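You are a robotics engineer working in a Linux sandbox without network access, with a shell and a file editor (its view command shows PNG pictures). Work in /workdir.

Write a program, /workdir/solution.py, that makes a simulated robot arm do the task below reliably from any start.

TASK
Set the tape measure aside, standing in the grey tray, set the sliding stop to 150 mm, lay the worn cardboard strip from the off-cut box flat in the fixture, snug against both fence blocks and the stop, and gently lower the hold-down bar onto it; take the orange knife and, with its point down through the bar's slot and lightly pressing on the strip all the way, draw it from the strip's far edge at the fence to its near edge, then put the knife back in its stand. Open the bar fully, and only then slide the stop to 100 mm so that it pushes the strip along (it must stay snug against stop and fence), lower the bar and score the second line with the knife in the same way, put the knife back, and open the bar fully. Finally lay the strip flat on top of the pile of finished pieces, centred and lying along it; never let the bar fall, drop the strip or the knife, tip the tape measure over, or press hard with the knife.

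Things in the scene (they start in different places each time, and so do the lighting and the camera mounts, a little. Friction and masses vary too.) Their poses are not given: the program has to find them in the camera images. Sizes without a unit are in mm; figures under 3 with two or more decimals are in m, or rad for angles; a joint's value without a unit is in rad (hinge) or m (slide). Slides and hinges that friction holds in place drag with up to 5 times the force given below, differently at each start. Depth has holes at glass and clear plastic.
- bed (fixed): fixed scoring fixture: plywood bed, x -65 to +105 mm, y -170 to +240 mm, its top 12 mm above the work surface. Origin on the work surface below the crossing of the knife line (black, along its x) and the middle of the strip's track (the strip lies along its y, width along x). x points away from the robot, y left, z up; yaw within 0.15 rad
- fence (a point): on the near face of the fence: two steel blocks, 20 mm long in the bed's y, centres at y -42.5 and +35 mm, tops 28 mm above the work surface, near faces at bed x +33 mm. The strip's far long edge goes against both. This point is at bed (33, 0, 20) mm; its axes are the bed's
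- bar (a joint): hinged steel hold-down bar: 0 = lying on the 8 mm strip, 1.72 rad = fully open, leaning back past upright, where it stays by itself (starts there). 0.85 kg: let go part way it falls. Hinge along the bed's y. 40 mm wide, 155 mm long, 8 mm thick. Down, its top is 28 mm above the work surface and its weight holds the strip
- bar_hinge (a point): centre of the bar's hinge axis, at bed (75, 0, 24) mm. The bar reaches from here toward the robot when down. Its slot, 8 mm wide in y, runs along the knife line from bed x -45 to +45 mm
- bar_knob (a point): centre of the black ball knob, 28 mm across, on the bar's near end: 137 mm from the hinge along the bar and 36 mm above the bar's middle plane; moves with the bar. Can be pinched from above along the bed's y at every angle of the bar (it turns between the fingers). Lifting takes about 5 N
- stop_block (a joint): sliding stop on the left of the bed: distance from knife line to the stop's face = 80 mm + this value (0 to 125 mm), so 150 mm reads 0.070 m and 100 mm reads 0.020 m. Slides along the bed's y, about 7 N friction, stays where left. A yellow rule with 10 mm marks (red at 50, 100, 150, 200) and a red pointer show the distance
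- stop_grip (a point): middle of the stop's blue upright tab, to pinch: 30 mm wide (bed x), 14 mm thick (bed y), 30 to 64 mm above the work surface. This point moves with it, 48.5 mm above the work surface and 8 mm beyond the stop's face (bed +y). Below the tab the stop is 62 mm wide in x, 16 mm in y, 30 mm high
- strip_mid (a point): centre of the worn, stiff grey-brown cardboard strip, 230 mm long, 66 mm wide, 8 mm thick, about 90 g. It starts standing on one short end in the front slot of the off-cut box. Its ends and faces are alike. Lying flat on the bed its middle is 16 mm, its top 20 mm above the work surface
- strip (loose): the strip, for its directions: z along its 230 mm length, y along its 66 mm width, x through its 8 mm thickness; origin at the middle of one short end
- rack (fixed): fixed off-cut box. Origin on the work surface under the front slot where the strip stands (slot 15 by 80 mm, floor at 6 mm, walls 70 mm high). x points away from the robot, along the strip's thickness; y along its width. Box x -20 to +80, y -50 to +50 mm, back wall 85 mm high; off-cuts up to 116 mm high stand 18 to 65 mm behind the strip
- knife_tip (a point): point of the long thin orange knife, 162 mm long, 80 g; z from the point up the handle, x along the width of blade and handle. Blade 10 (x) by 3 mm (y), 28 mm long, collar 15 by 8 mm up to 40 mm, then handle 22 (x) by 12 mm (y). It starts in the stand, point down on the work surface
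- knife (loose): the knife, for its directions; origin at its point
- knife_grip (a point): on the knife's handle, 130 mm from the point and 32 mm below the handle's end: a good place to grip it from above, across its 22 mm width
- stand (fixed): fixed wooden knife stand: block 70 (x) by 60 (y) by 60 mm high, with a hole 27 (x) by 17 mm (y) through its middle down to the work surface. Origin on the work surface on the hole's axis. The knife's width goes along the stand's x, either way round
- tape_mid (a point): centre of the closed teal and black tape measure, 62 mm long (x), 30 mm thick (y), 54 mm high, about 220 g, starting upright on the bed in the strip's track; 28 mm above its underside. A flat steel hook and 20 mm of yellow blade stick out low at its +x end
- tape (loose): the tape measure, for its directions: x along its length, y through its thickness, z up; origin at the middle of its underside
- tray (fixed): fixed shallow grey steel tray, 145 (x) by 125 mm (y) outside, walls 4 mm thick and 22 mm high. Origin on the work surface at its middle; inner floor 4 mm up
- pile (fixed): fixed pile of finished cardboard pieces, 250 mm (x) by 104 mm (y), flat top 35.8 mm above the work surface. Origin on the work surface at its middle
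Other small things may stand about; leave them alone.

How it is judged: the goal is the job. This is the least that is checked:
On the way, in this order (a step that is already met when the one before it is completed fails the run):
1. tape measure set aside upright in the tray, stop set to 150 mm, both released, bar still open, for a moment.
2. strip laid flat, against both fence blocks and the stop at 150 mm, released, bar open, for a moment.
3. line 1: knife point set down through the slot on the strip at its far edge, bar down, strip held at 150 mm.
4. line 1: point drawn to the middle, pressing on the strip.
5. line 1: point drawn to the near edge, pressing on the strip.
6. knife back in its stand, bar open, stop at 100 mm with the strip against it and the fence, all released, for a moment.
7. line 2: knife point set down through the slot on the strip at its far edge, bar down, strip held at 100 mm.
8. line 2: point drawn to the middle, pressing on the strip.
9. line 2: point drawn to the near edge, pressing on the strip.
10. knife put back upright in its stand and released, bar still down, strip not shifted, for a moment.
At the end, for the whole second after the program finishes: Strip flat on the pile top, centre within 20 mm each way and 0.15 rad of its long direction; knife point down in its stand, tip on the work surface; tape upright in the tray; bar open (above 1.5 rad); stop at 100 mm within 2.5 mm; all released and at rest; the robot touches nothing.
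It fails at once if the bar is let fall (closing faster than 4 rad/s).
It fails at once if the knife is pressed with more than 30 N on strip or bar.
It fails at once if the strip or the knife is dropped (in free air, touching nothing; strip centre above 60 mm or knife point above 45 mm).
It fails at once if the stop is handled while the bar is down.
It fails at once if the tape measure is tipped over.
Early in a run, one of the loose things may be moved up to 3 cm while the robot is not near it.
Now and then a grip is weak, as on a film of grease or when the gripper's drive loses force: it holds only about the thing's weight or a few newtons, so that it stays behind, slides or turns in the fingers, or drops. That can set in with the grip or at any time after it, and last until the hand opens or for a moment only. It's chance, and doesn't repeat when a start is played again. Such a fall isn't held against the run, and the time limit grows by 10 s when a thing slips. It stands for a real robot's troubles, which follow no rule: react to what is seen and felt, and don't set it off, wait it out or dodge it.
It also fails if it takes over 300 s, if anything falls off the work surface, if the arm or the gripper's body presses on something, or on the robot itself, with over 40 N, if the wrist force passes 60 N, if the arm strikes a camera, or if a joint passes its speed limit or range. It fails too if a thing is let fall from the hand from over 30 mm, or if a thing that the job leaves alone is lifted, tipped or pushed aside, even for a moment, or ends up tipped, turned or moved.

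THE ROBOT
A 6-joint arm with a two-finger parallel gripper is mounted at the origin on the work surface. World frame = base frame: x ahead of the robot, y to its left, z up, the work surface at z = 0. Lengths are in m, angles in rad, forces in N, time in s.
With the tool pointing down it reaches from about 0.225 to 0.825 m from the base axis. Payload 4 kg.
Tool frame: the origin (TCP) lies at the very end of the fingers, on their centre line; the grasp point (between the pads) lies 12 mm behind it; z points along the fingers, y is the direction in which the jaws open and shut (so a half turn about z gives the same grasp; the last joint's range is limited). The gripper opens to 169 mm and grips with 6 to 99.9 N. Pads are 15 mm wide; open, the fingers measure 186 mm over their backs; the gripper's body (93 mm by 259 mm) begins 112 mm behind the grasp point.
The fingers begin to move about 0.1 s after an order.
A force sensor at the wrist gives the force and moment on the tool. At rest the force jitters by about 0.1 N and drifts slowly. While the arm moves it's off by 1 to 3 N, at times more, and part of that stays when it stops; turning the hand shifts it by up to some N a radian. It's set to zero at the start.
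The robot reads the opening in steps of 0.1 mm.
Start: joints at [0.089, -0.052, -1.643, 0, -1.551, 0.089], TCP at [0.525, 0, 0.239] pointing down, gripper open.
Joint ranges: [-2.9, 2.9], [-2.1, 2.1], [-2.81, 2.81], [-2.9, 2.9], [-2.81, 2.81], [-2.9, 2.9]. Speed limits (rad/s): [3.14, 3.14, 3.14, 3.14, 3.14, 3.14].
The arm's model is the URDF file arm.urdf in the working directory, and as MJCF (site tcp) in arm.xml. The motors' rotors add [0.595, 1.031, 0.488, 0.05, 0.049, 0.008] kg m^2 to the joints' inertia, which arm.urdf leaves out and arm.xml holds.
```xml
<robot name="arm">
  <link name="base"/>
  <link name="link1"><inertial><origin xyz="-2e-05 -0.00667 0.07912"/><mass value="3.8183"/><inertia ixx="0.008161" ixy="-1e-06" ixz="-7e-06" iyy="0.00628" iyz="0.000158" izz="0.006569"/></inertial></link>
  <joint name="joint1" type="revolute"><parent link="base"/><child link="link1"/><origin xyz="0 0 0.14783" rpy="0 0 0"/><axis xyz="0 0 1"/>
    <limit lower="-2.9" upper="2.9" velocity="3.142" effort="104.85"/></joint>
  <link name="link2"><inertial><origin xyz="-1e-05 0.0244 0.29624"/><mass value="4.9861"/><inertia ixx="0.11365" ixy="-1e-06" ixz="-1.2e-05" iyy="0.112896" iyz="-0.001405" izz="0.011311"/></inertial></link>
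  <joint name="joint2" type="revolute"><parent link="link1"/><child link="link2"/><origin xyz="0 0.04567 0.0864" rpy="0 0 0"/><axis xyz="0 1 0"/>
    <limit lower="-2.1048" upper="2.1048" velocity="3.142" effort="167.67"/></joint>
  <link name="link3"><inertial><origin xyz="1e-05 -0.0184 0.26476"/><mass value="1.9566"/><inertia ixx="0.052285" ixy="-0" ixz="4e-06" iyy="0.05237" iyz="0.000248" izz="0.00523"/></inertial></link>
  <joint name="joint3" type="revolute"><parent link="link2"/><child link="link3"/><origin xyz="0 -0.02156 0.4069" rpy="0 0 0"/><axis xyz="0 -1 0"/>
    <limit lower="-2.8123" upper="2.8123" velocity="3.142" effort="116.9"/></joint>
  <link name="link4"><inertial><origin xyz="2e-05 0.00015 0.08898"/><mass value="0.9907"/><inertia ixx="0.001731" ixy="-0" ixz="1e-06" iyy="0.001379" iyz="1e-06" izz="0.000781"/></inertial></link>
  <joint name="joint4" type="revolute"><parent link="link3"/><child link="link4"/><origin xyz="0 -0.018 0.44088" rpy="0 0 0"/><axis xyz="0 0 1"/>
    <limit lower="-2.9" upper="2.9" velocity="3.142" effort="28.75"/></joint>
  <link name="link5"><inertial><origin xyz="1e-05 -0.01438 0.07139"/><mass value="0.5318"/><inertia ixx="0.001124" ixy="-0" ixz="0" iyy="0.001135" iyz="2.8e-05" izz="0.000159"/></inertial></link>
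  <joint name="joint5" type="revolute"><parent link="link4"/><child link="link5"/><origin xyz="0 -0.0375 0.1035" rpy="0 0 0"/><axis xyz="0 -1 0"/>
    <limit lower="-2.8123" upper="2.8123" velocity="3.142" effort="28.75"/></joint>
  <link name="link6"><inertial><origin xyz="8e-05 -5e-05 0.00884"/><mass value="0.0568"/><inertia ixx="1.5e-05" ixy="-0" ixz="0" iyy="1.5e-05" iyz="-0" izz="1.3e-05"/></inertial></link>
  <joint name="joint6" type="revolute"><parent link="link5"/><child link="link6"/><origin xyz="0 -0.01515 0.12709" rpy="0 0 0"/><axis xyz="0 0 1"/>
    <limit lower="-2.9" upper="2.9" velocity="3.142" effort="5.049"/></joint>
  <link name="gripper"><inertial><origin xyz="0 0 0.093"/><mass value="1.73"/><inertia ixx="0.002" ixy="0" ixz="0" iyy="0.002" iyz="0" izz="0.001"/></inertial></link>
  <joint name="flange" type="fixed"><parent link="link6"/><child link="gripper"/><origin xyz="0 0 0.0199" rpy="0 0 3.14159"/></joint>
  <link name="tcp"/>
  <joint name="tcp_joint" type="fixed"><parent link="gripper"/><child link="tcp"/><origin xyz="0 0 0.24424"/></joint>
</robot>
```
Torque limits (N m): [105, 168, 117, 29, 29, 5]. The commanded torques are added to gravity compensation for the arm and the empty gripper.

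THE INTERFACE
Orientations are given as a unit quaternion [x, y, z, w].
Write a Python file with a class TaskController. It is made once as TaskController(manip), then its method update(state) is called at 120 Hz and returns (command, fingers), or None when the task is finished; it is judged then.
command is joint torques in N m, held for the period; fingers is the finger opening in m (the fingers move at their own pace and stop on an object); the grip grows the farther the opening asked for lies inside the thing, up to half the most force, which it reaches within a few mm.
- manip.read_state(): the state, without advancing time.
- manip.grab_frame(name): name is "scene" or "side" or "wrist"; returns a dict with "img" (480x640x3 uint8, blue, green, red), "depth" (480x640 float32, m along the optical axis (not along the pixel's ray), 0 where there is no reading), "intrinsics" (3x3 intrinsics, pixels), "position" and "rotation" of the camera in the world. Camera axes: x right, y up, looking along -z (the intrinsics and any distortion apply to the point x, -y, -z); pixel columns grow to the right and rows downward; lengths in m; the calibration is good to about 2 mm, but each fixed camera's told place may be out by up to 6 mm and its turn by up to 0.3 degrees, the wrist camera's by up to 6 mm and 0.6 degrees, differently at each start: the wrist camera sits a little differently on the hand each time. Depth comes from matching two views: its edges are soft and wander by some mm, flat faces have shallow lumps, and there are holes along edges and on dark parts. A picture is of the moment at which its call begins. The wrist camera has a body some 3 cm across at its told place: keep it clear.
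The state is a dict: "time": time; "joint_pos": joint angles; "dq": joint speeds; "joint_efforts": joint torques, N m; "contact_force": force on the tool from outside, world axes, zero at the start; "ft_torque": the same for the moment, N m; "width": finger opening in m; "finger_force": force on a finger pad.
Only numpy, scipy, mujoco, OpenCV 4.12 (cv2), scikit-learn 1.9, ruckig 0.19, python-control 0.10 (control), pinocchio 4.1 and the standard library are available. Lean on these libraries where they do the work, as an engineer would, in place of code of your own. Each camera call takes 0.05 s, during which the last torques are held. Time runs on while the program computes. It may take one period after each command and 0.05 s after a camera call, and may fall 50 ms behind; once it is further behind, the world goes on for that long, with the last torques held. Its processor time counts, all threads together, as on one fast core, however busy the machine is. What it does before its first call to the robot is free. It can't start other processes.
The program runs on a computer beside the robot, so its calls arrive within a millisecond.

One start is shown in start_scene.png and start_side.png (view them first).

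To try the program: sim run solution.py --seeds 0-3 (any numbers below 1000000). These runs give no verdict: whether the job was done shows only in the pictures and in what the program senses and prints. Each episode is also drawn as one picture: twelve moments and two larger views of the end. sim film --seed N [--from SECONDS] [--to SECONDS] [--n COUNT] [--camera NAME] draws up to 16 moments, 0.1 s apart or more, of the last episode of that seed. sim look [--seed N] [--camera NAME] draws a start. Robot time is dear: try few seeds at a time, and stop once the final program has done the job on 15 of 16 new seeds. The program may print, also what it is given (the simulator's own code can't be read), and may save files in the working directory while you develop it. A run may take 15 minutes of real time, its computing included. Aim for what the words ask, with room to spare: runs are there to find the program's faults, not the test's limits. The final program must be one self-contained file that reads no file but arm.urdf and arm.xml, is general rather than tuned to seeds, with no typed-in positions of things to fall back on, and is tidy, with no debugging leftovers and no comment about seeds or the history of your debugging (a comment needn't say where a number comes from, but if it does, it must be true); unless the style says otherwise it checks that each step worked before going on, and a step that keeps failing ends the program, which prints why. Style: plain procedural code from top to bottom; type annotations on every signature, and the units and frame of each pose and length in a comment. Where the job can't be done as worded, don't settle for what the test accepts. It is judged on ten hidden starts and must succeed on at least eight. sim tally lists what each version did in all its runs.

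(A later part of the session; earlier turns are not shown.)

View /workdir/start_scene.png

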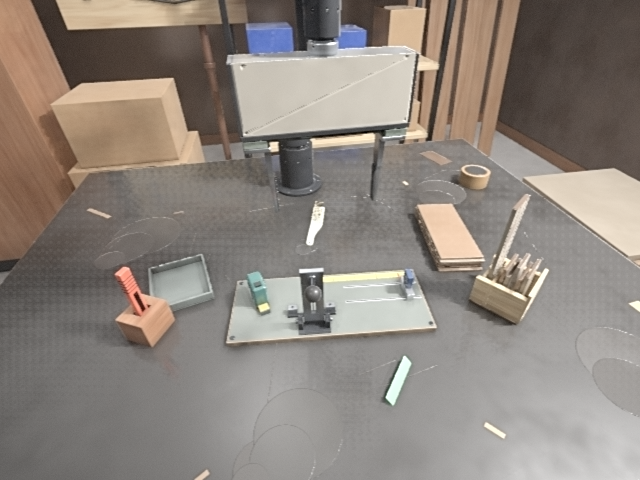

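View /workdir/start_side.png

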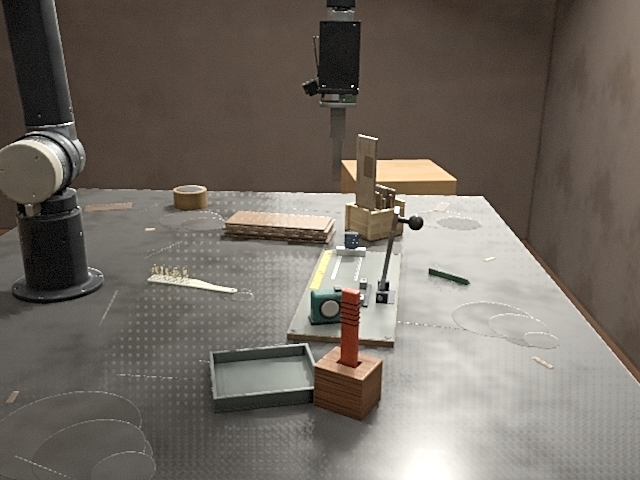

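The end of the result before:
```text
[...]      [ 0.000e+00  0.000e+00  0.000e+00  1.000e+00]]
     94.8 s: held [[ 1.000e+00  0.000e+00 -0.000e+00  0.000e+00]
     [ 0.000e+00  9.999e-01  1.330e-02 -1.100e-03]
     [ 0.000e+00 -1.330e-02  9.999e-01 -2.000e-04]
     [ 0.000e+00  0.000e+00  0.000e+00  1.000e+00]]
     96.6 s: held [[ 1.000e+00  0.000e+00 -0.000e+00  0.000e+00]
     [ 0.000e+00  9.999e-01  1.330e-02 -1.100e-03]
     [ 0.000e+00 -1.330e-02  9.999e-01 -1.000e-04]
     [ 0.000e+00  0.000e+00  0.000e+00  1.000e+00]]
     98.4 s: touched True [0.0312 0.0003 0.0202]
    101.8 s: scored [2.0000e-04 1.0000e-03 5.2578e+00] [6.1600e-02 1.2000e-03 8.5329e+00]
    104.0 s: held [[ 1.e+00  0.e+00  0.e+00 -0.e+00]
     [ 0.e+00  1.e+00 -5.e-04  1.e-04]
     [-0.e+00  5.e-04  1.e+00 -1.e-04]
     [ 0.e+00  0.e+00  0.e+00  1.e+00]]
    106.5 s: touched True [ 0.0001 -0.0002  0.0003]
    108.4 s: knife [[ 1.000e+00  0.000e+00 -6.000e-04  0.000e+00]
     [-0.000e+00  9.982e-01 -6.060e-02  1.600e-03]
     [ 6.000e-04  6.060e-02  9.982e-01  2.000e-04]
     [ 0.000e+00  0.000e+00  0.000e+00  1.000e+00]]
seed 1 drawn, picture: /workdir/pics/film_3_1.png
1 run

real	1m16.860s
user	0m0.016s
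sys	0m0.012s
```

```bash
cd /workdir; python3 - <<'EOF'
s=open('dev/wrap.py').read()
s=s.replace("mount=r.mount),s.o.ff); s.o.ff.flush()","mount=r.mount),open(s.o.dir+f'/f{r.state[\"time\"]:06.2f}.pkl','wb'))").replace("s.ff=open(s.dir+'/frames.pkl','wb'); ","")
open('dev/wrap.py','w').write(s)
import pickle
f=open('dev/data/r225496859/frames.pkl','rb')
try:
    while True:
        x=pickle.load(f);pickle.dump(x,open(f'dev/data/r225496859/f{x["t"]:06.2f}.pkl','wb'))
except Exception as e: print(e)
EOF
rm dev/data/r225496859/frames.pkl; df -h . | tail -1
cat > dev/plot.py <<'EOF'
import sys,glob,pickle; sys.path.insert(0,'.')
from solution import *
import matplotlib; matplotlib.use('Agg'); import matplotlib.pyplot as plt
d=glob.glob('dev/data/*'+sys.argv[1])[0];L=np.fromfile(d+'/log.bin');L=L[:len(L)//34*34].reshape(-1,34)
t0,t1=(float(sys.argv[2]),float(sys.argv[3])) if len(sys.argv)>2 else (0,999)
L=L[(L[:,0]>=t0)&(L[:,0]<=t1)];t=L[:,0]
P=np.array([forward(q)[:3,3] for q in L[:,1:7]]);R=np.array([forward(q)[:3,3] for q in L[:,7:13]])
fig,ax=plt.subplots(6,1,figsize=(20,14),sharex=True)
ax[0].plot(t,P);ax[1].plot(t,(R-P)*1e3);ax[1].set_ylim(-4,4);ax[2].plot(t,L[:,19:22]);ax[3].plot(t,L[:,22:25]);ax[4].plot(t,L[:,25:27]*1e3);ax[5].plot(t,L[:,27])
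for a,n in zip(ax,'pos err force torque width finger'.split()):a.grid();a.set_ylabel(n)
plt.tight_layout();plt.savefig('pics/d.png')
EOF
cat > dev/sheet.py <<'EOF'
import sys,glob,pickle,cv2,numpy as np
d=glob.glob('dev/data/*'+sys.argv[1])[0];t0,t1=float(sys.argv[2]),float(sys.argv[3])
F=[pickle.load(open(f,'rb')) for f in sorted(glob.glob(d+'/f*.pkl')) if t0<=float(f[-10:-4])<=t1]
I=[cv2.putText(f['img'][:(340 if f['name']=='wrist' else 480)][-340:].copy(),f"{f['t']:.1f}",(5,25),0,.8,(0,255,255),2) for f in F]
while len(I)%3:I.append(I[0]*0)
cv2.imwrite('pics/a.png',np.vstack([np.hstack(I[i:i+3]) for i in range(0,len(I),3)]))
EOF
python3 dev/plot.py 6859; python3 dev/sheet.py 6859 7 63
```

View /workdir/pics/d.png

View /workdir/pics/a.png

View /workdir/pics/film_3_1.png

```text
pickle data was truncated
/dev/vda        252G  2.0G   80G   3% /
```

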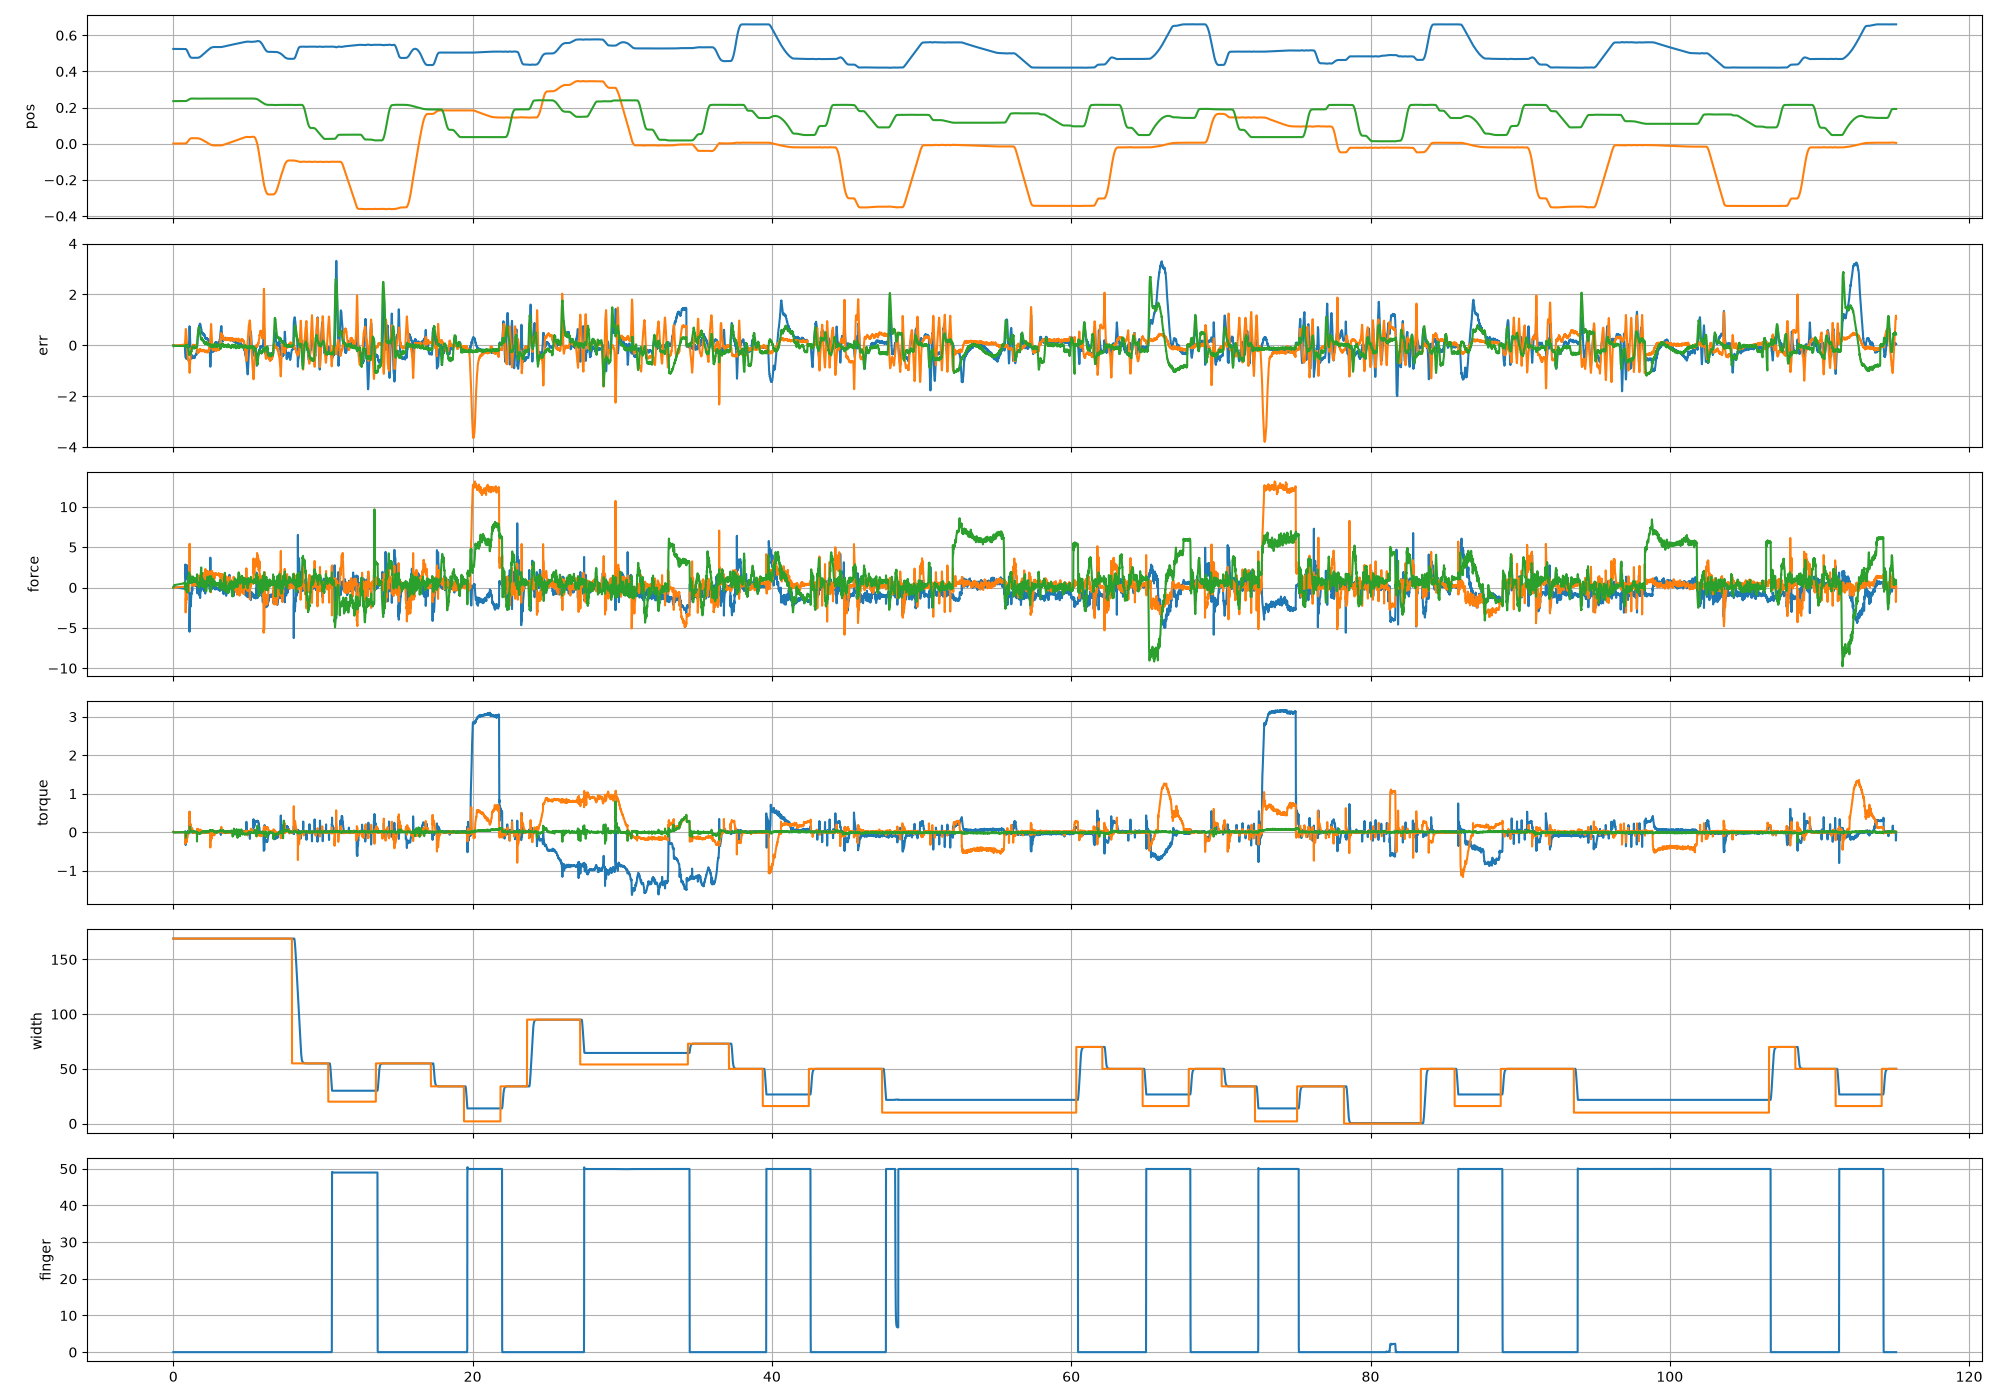

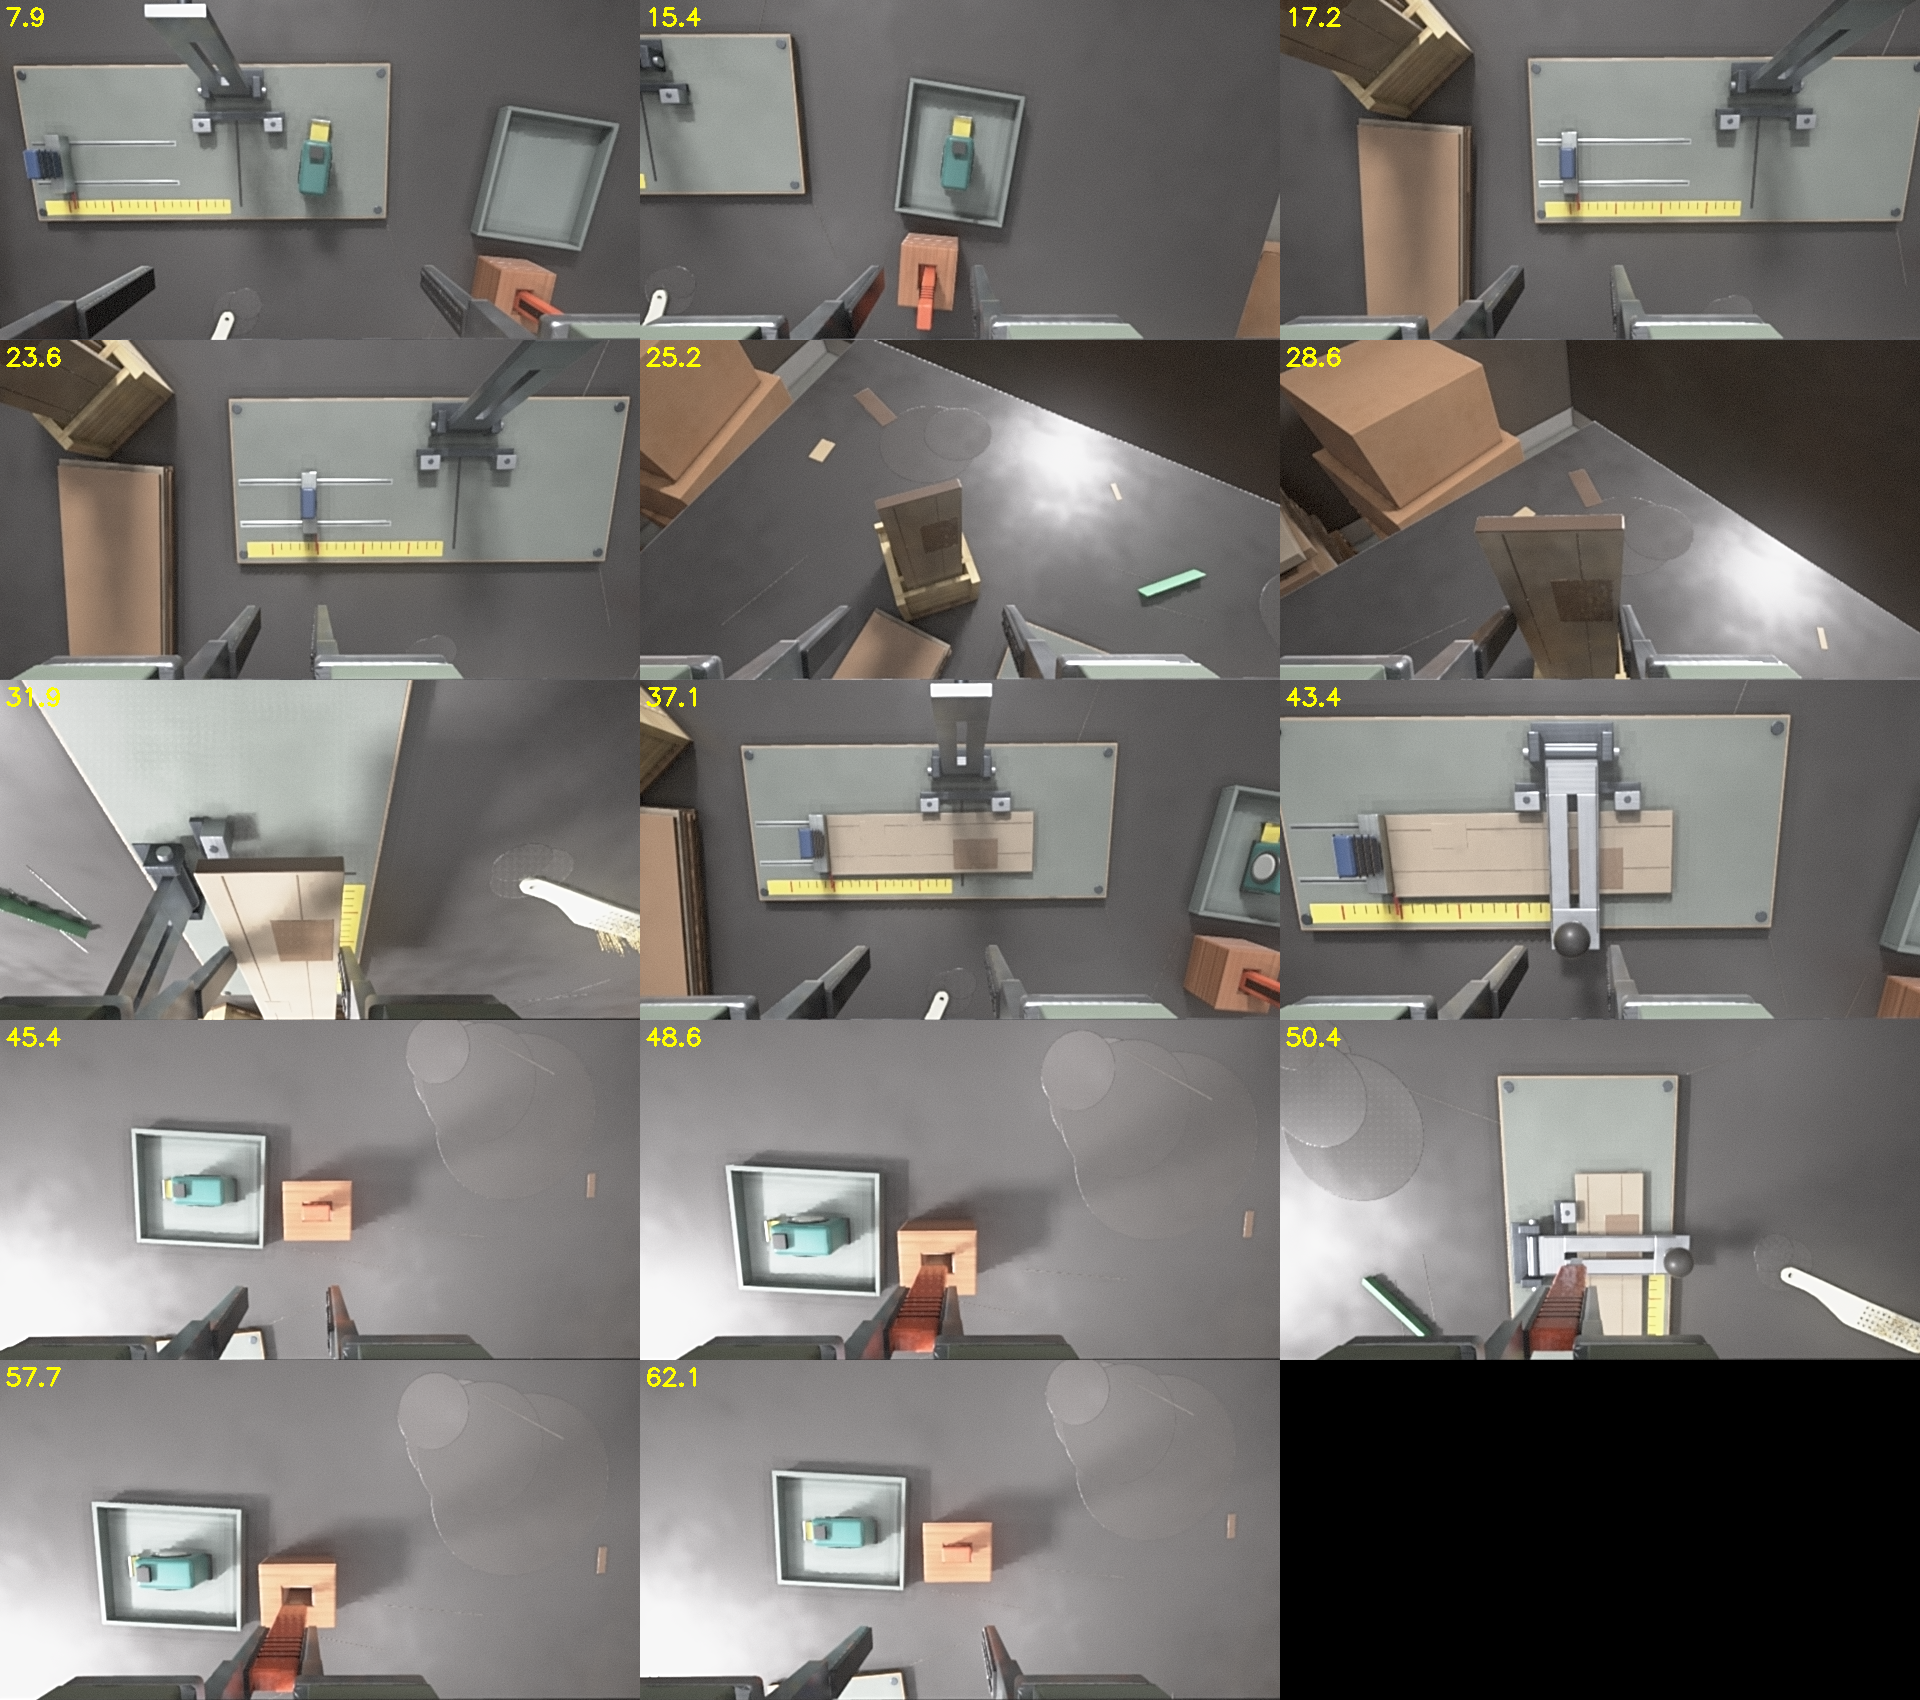

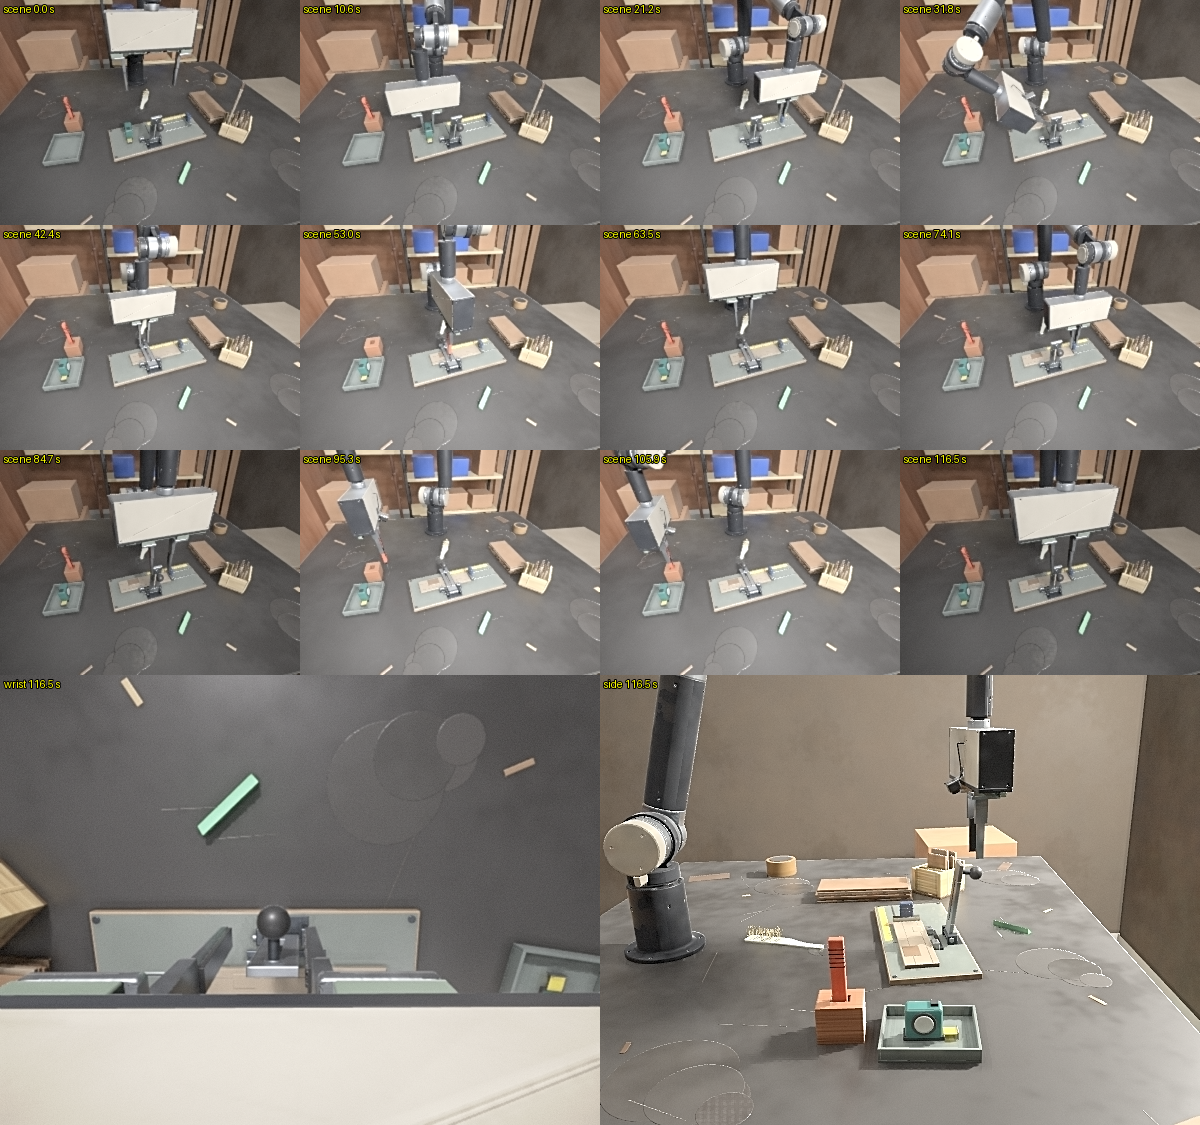

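```bash
cd /workdir; python3 dev/plot.py 6859 25 36; cp pics/d.png pics/e.png; python3 dev/plot.py 6859 45 57
```

View /workdir/pics/e.png

View /workdir/pics/d.png

```bash
cd /workdir; sim film --seed 1 --from 28.8 --to 31 --n 12 --camera side
```

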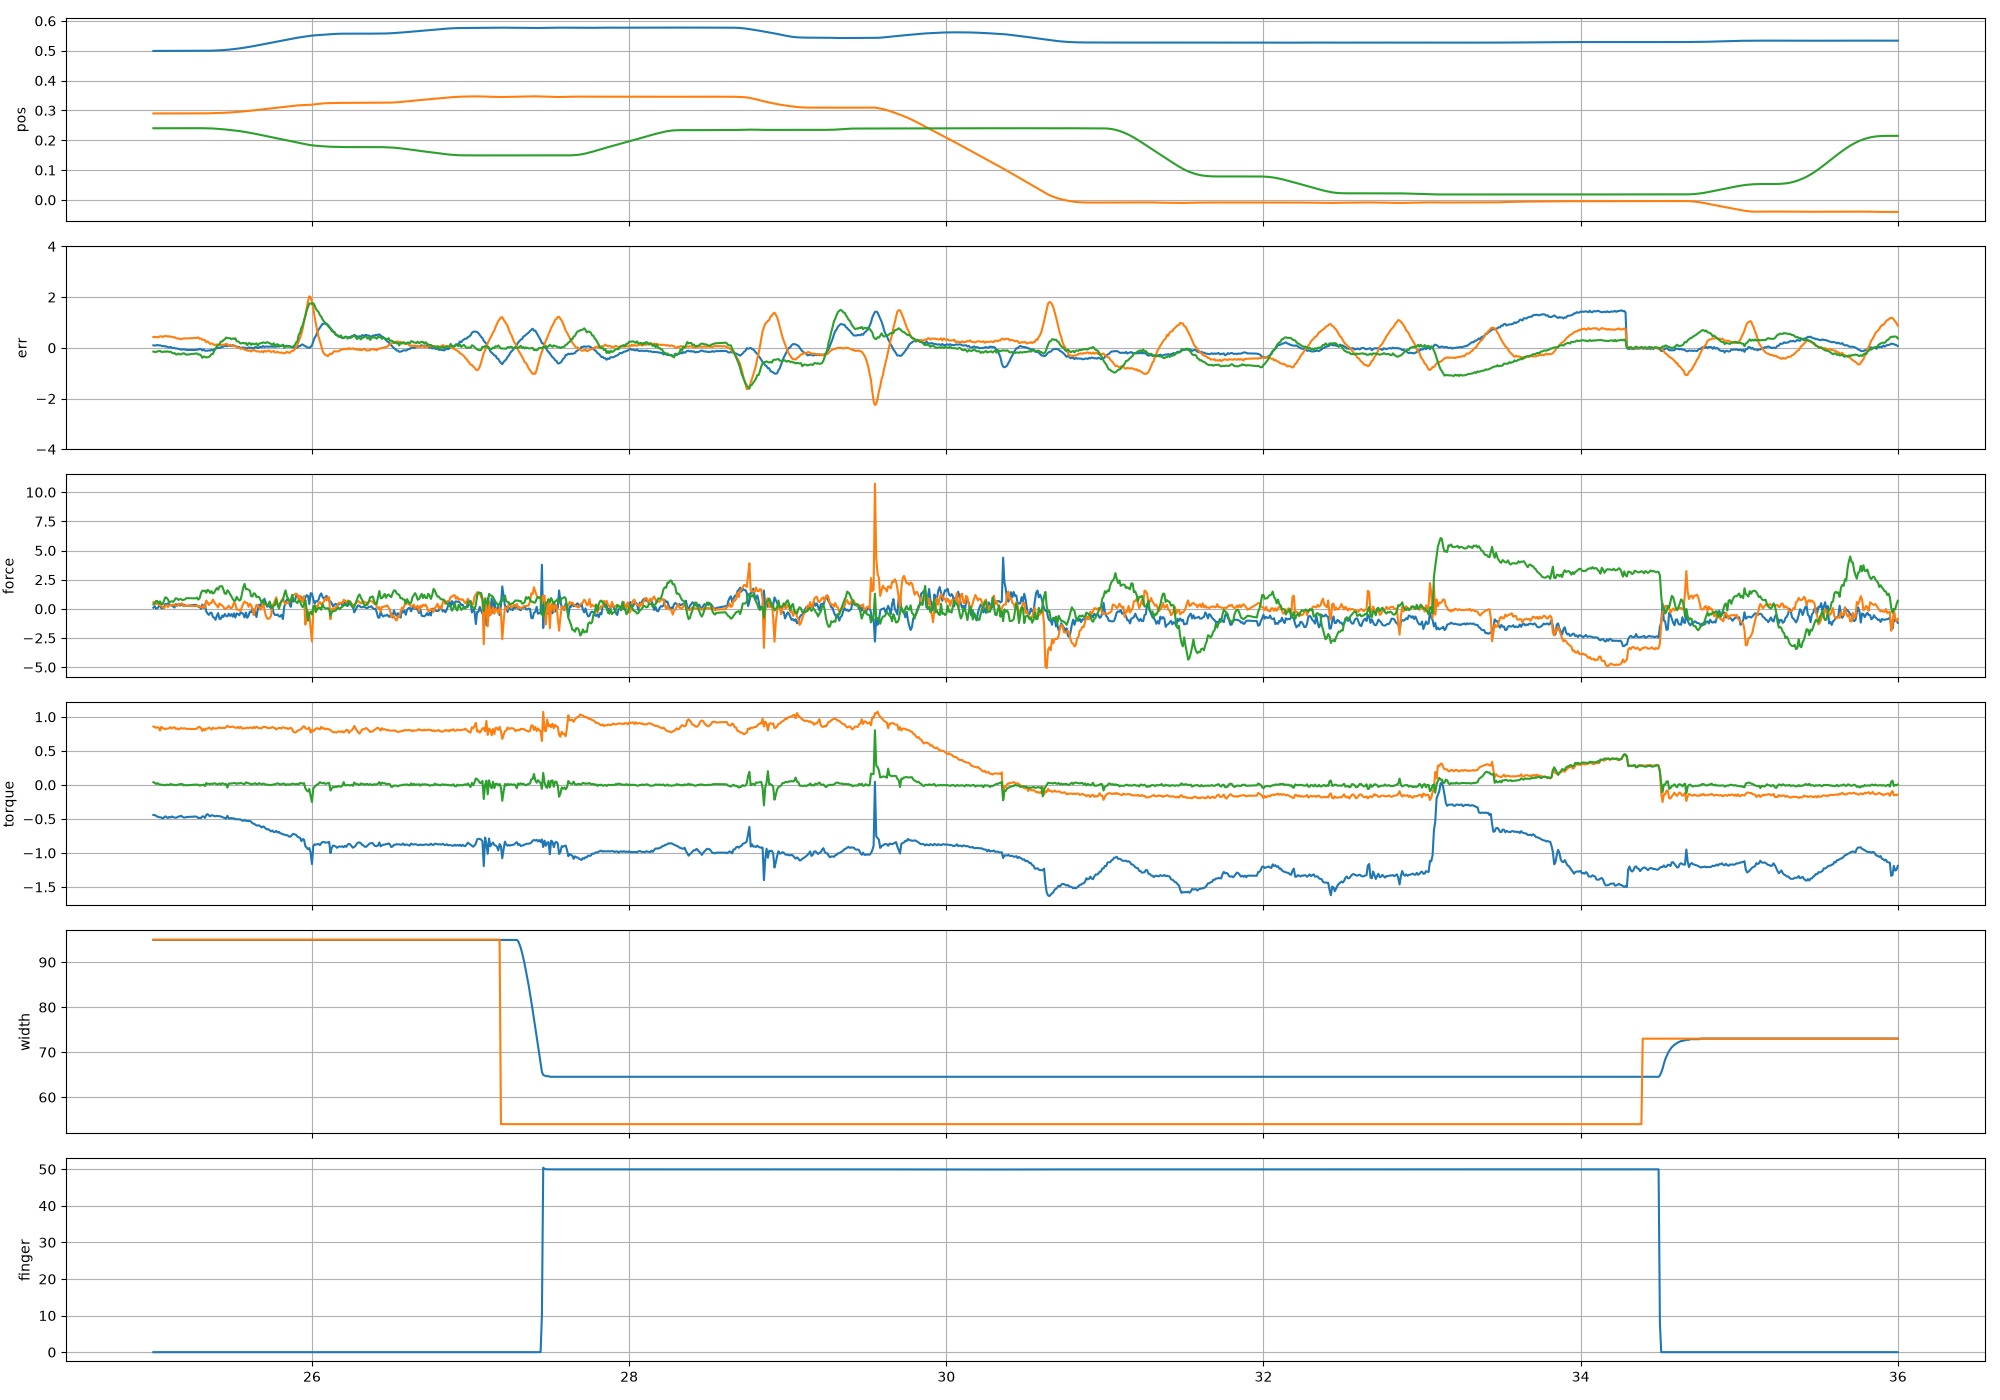

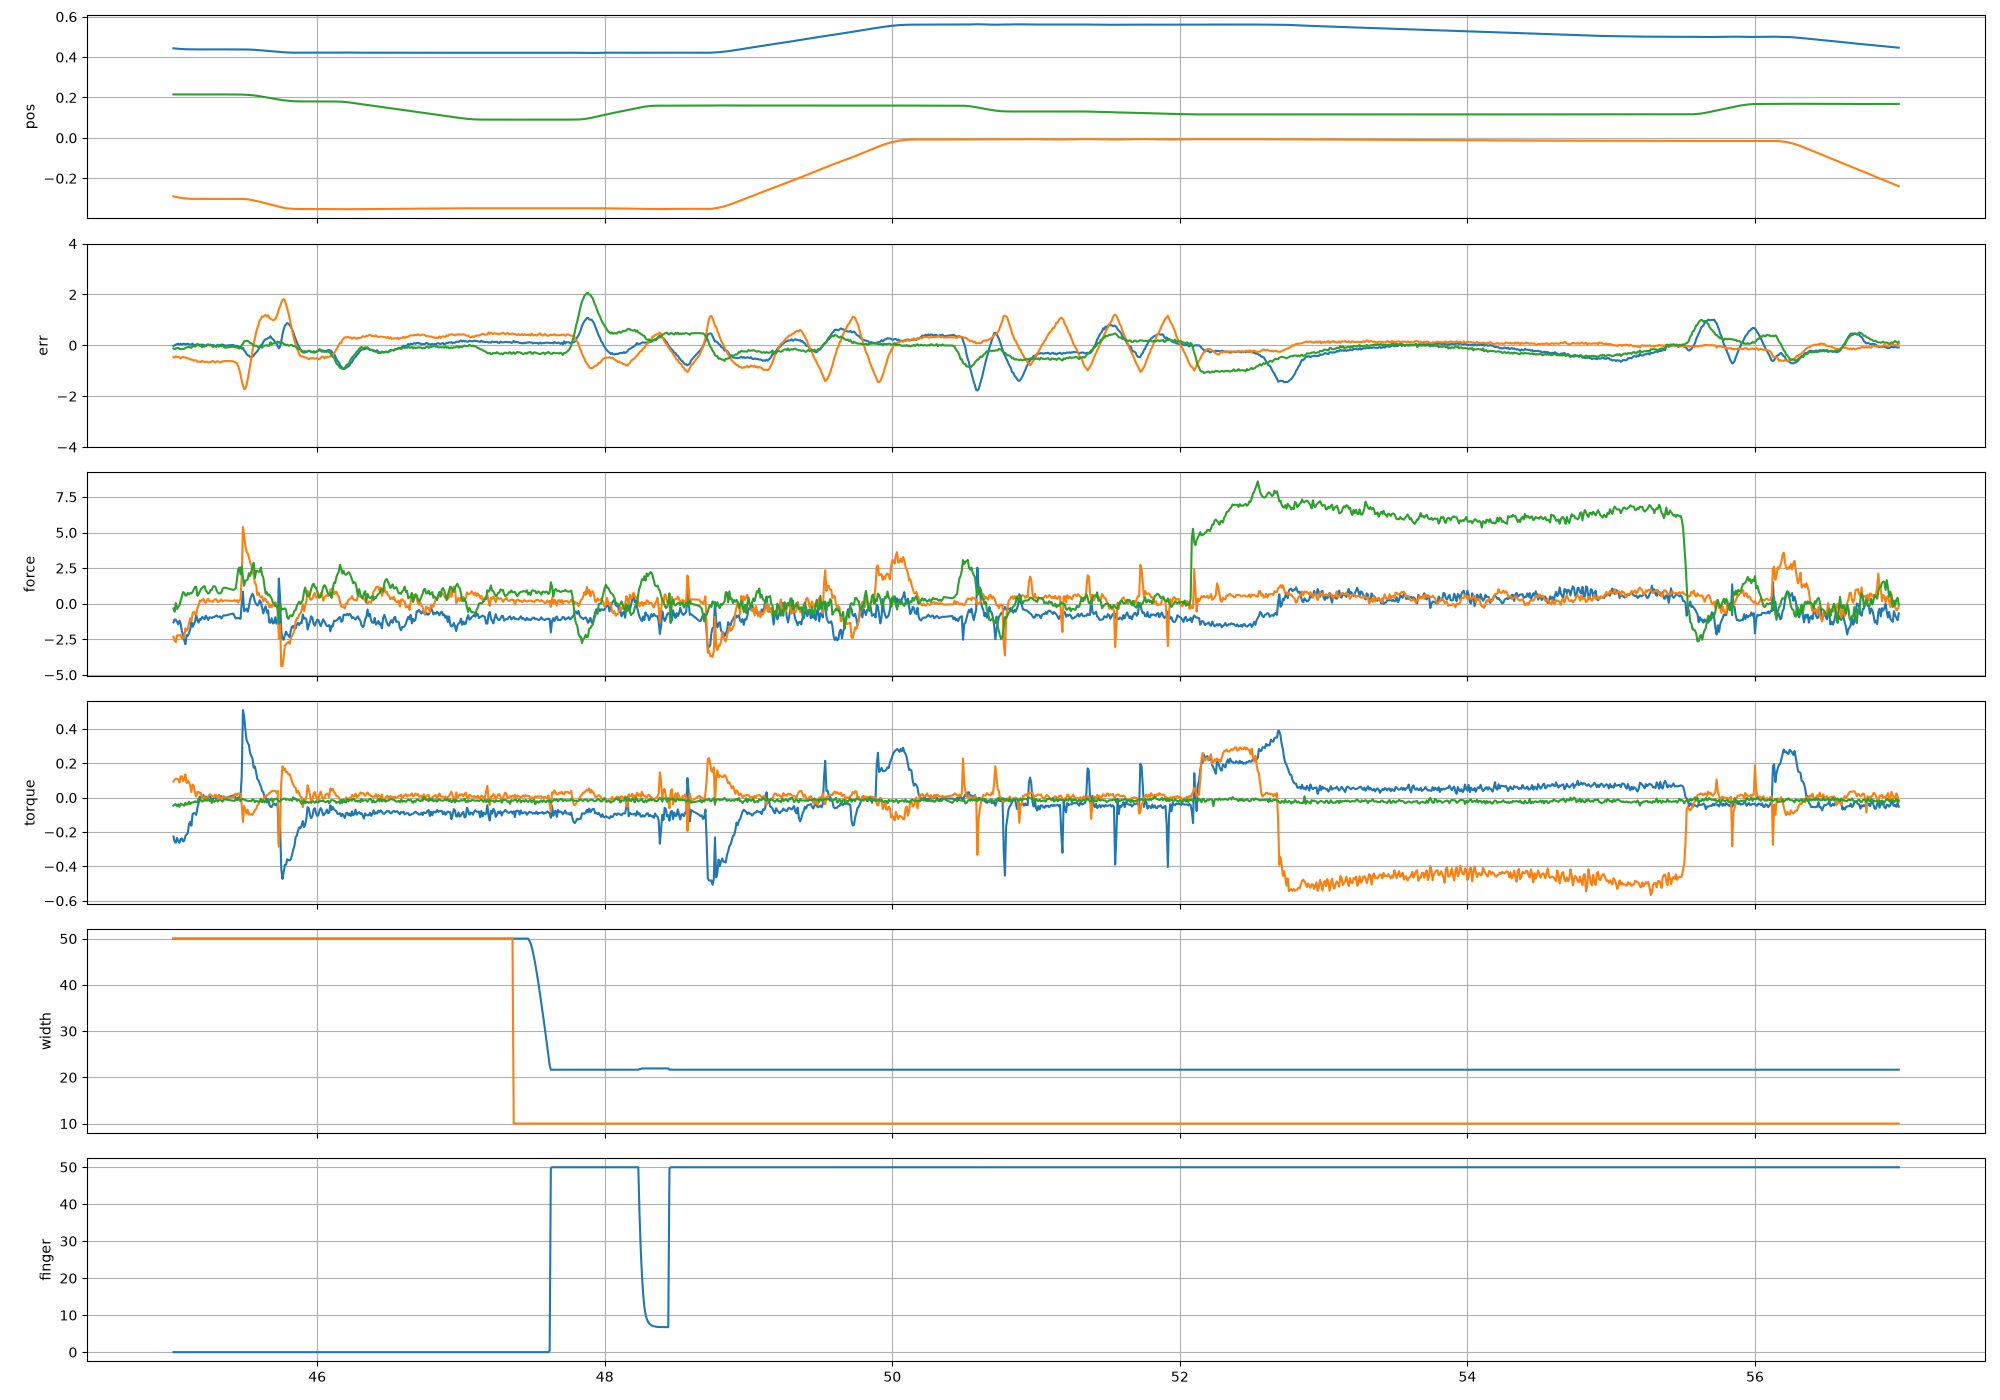

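```text
picture: /workdir/pics/part_0_1.png
```

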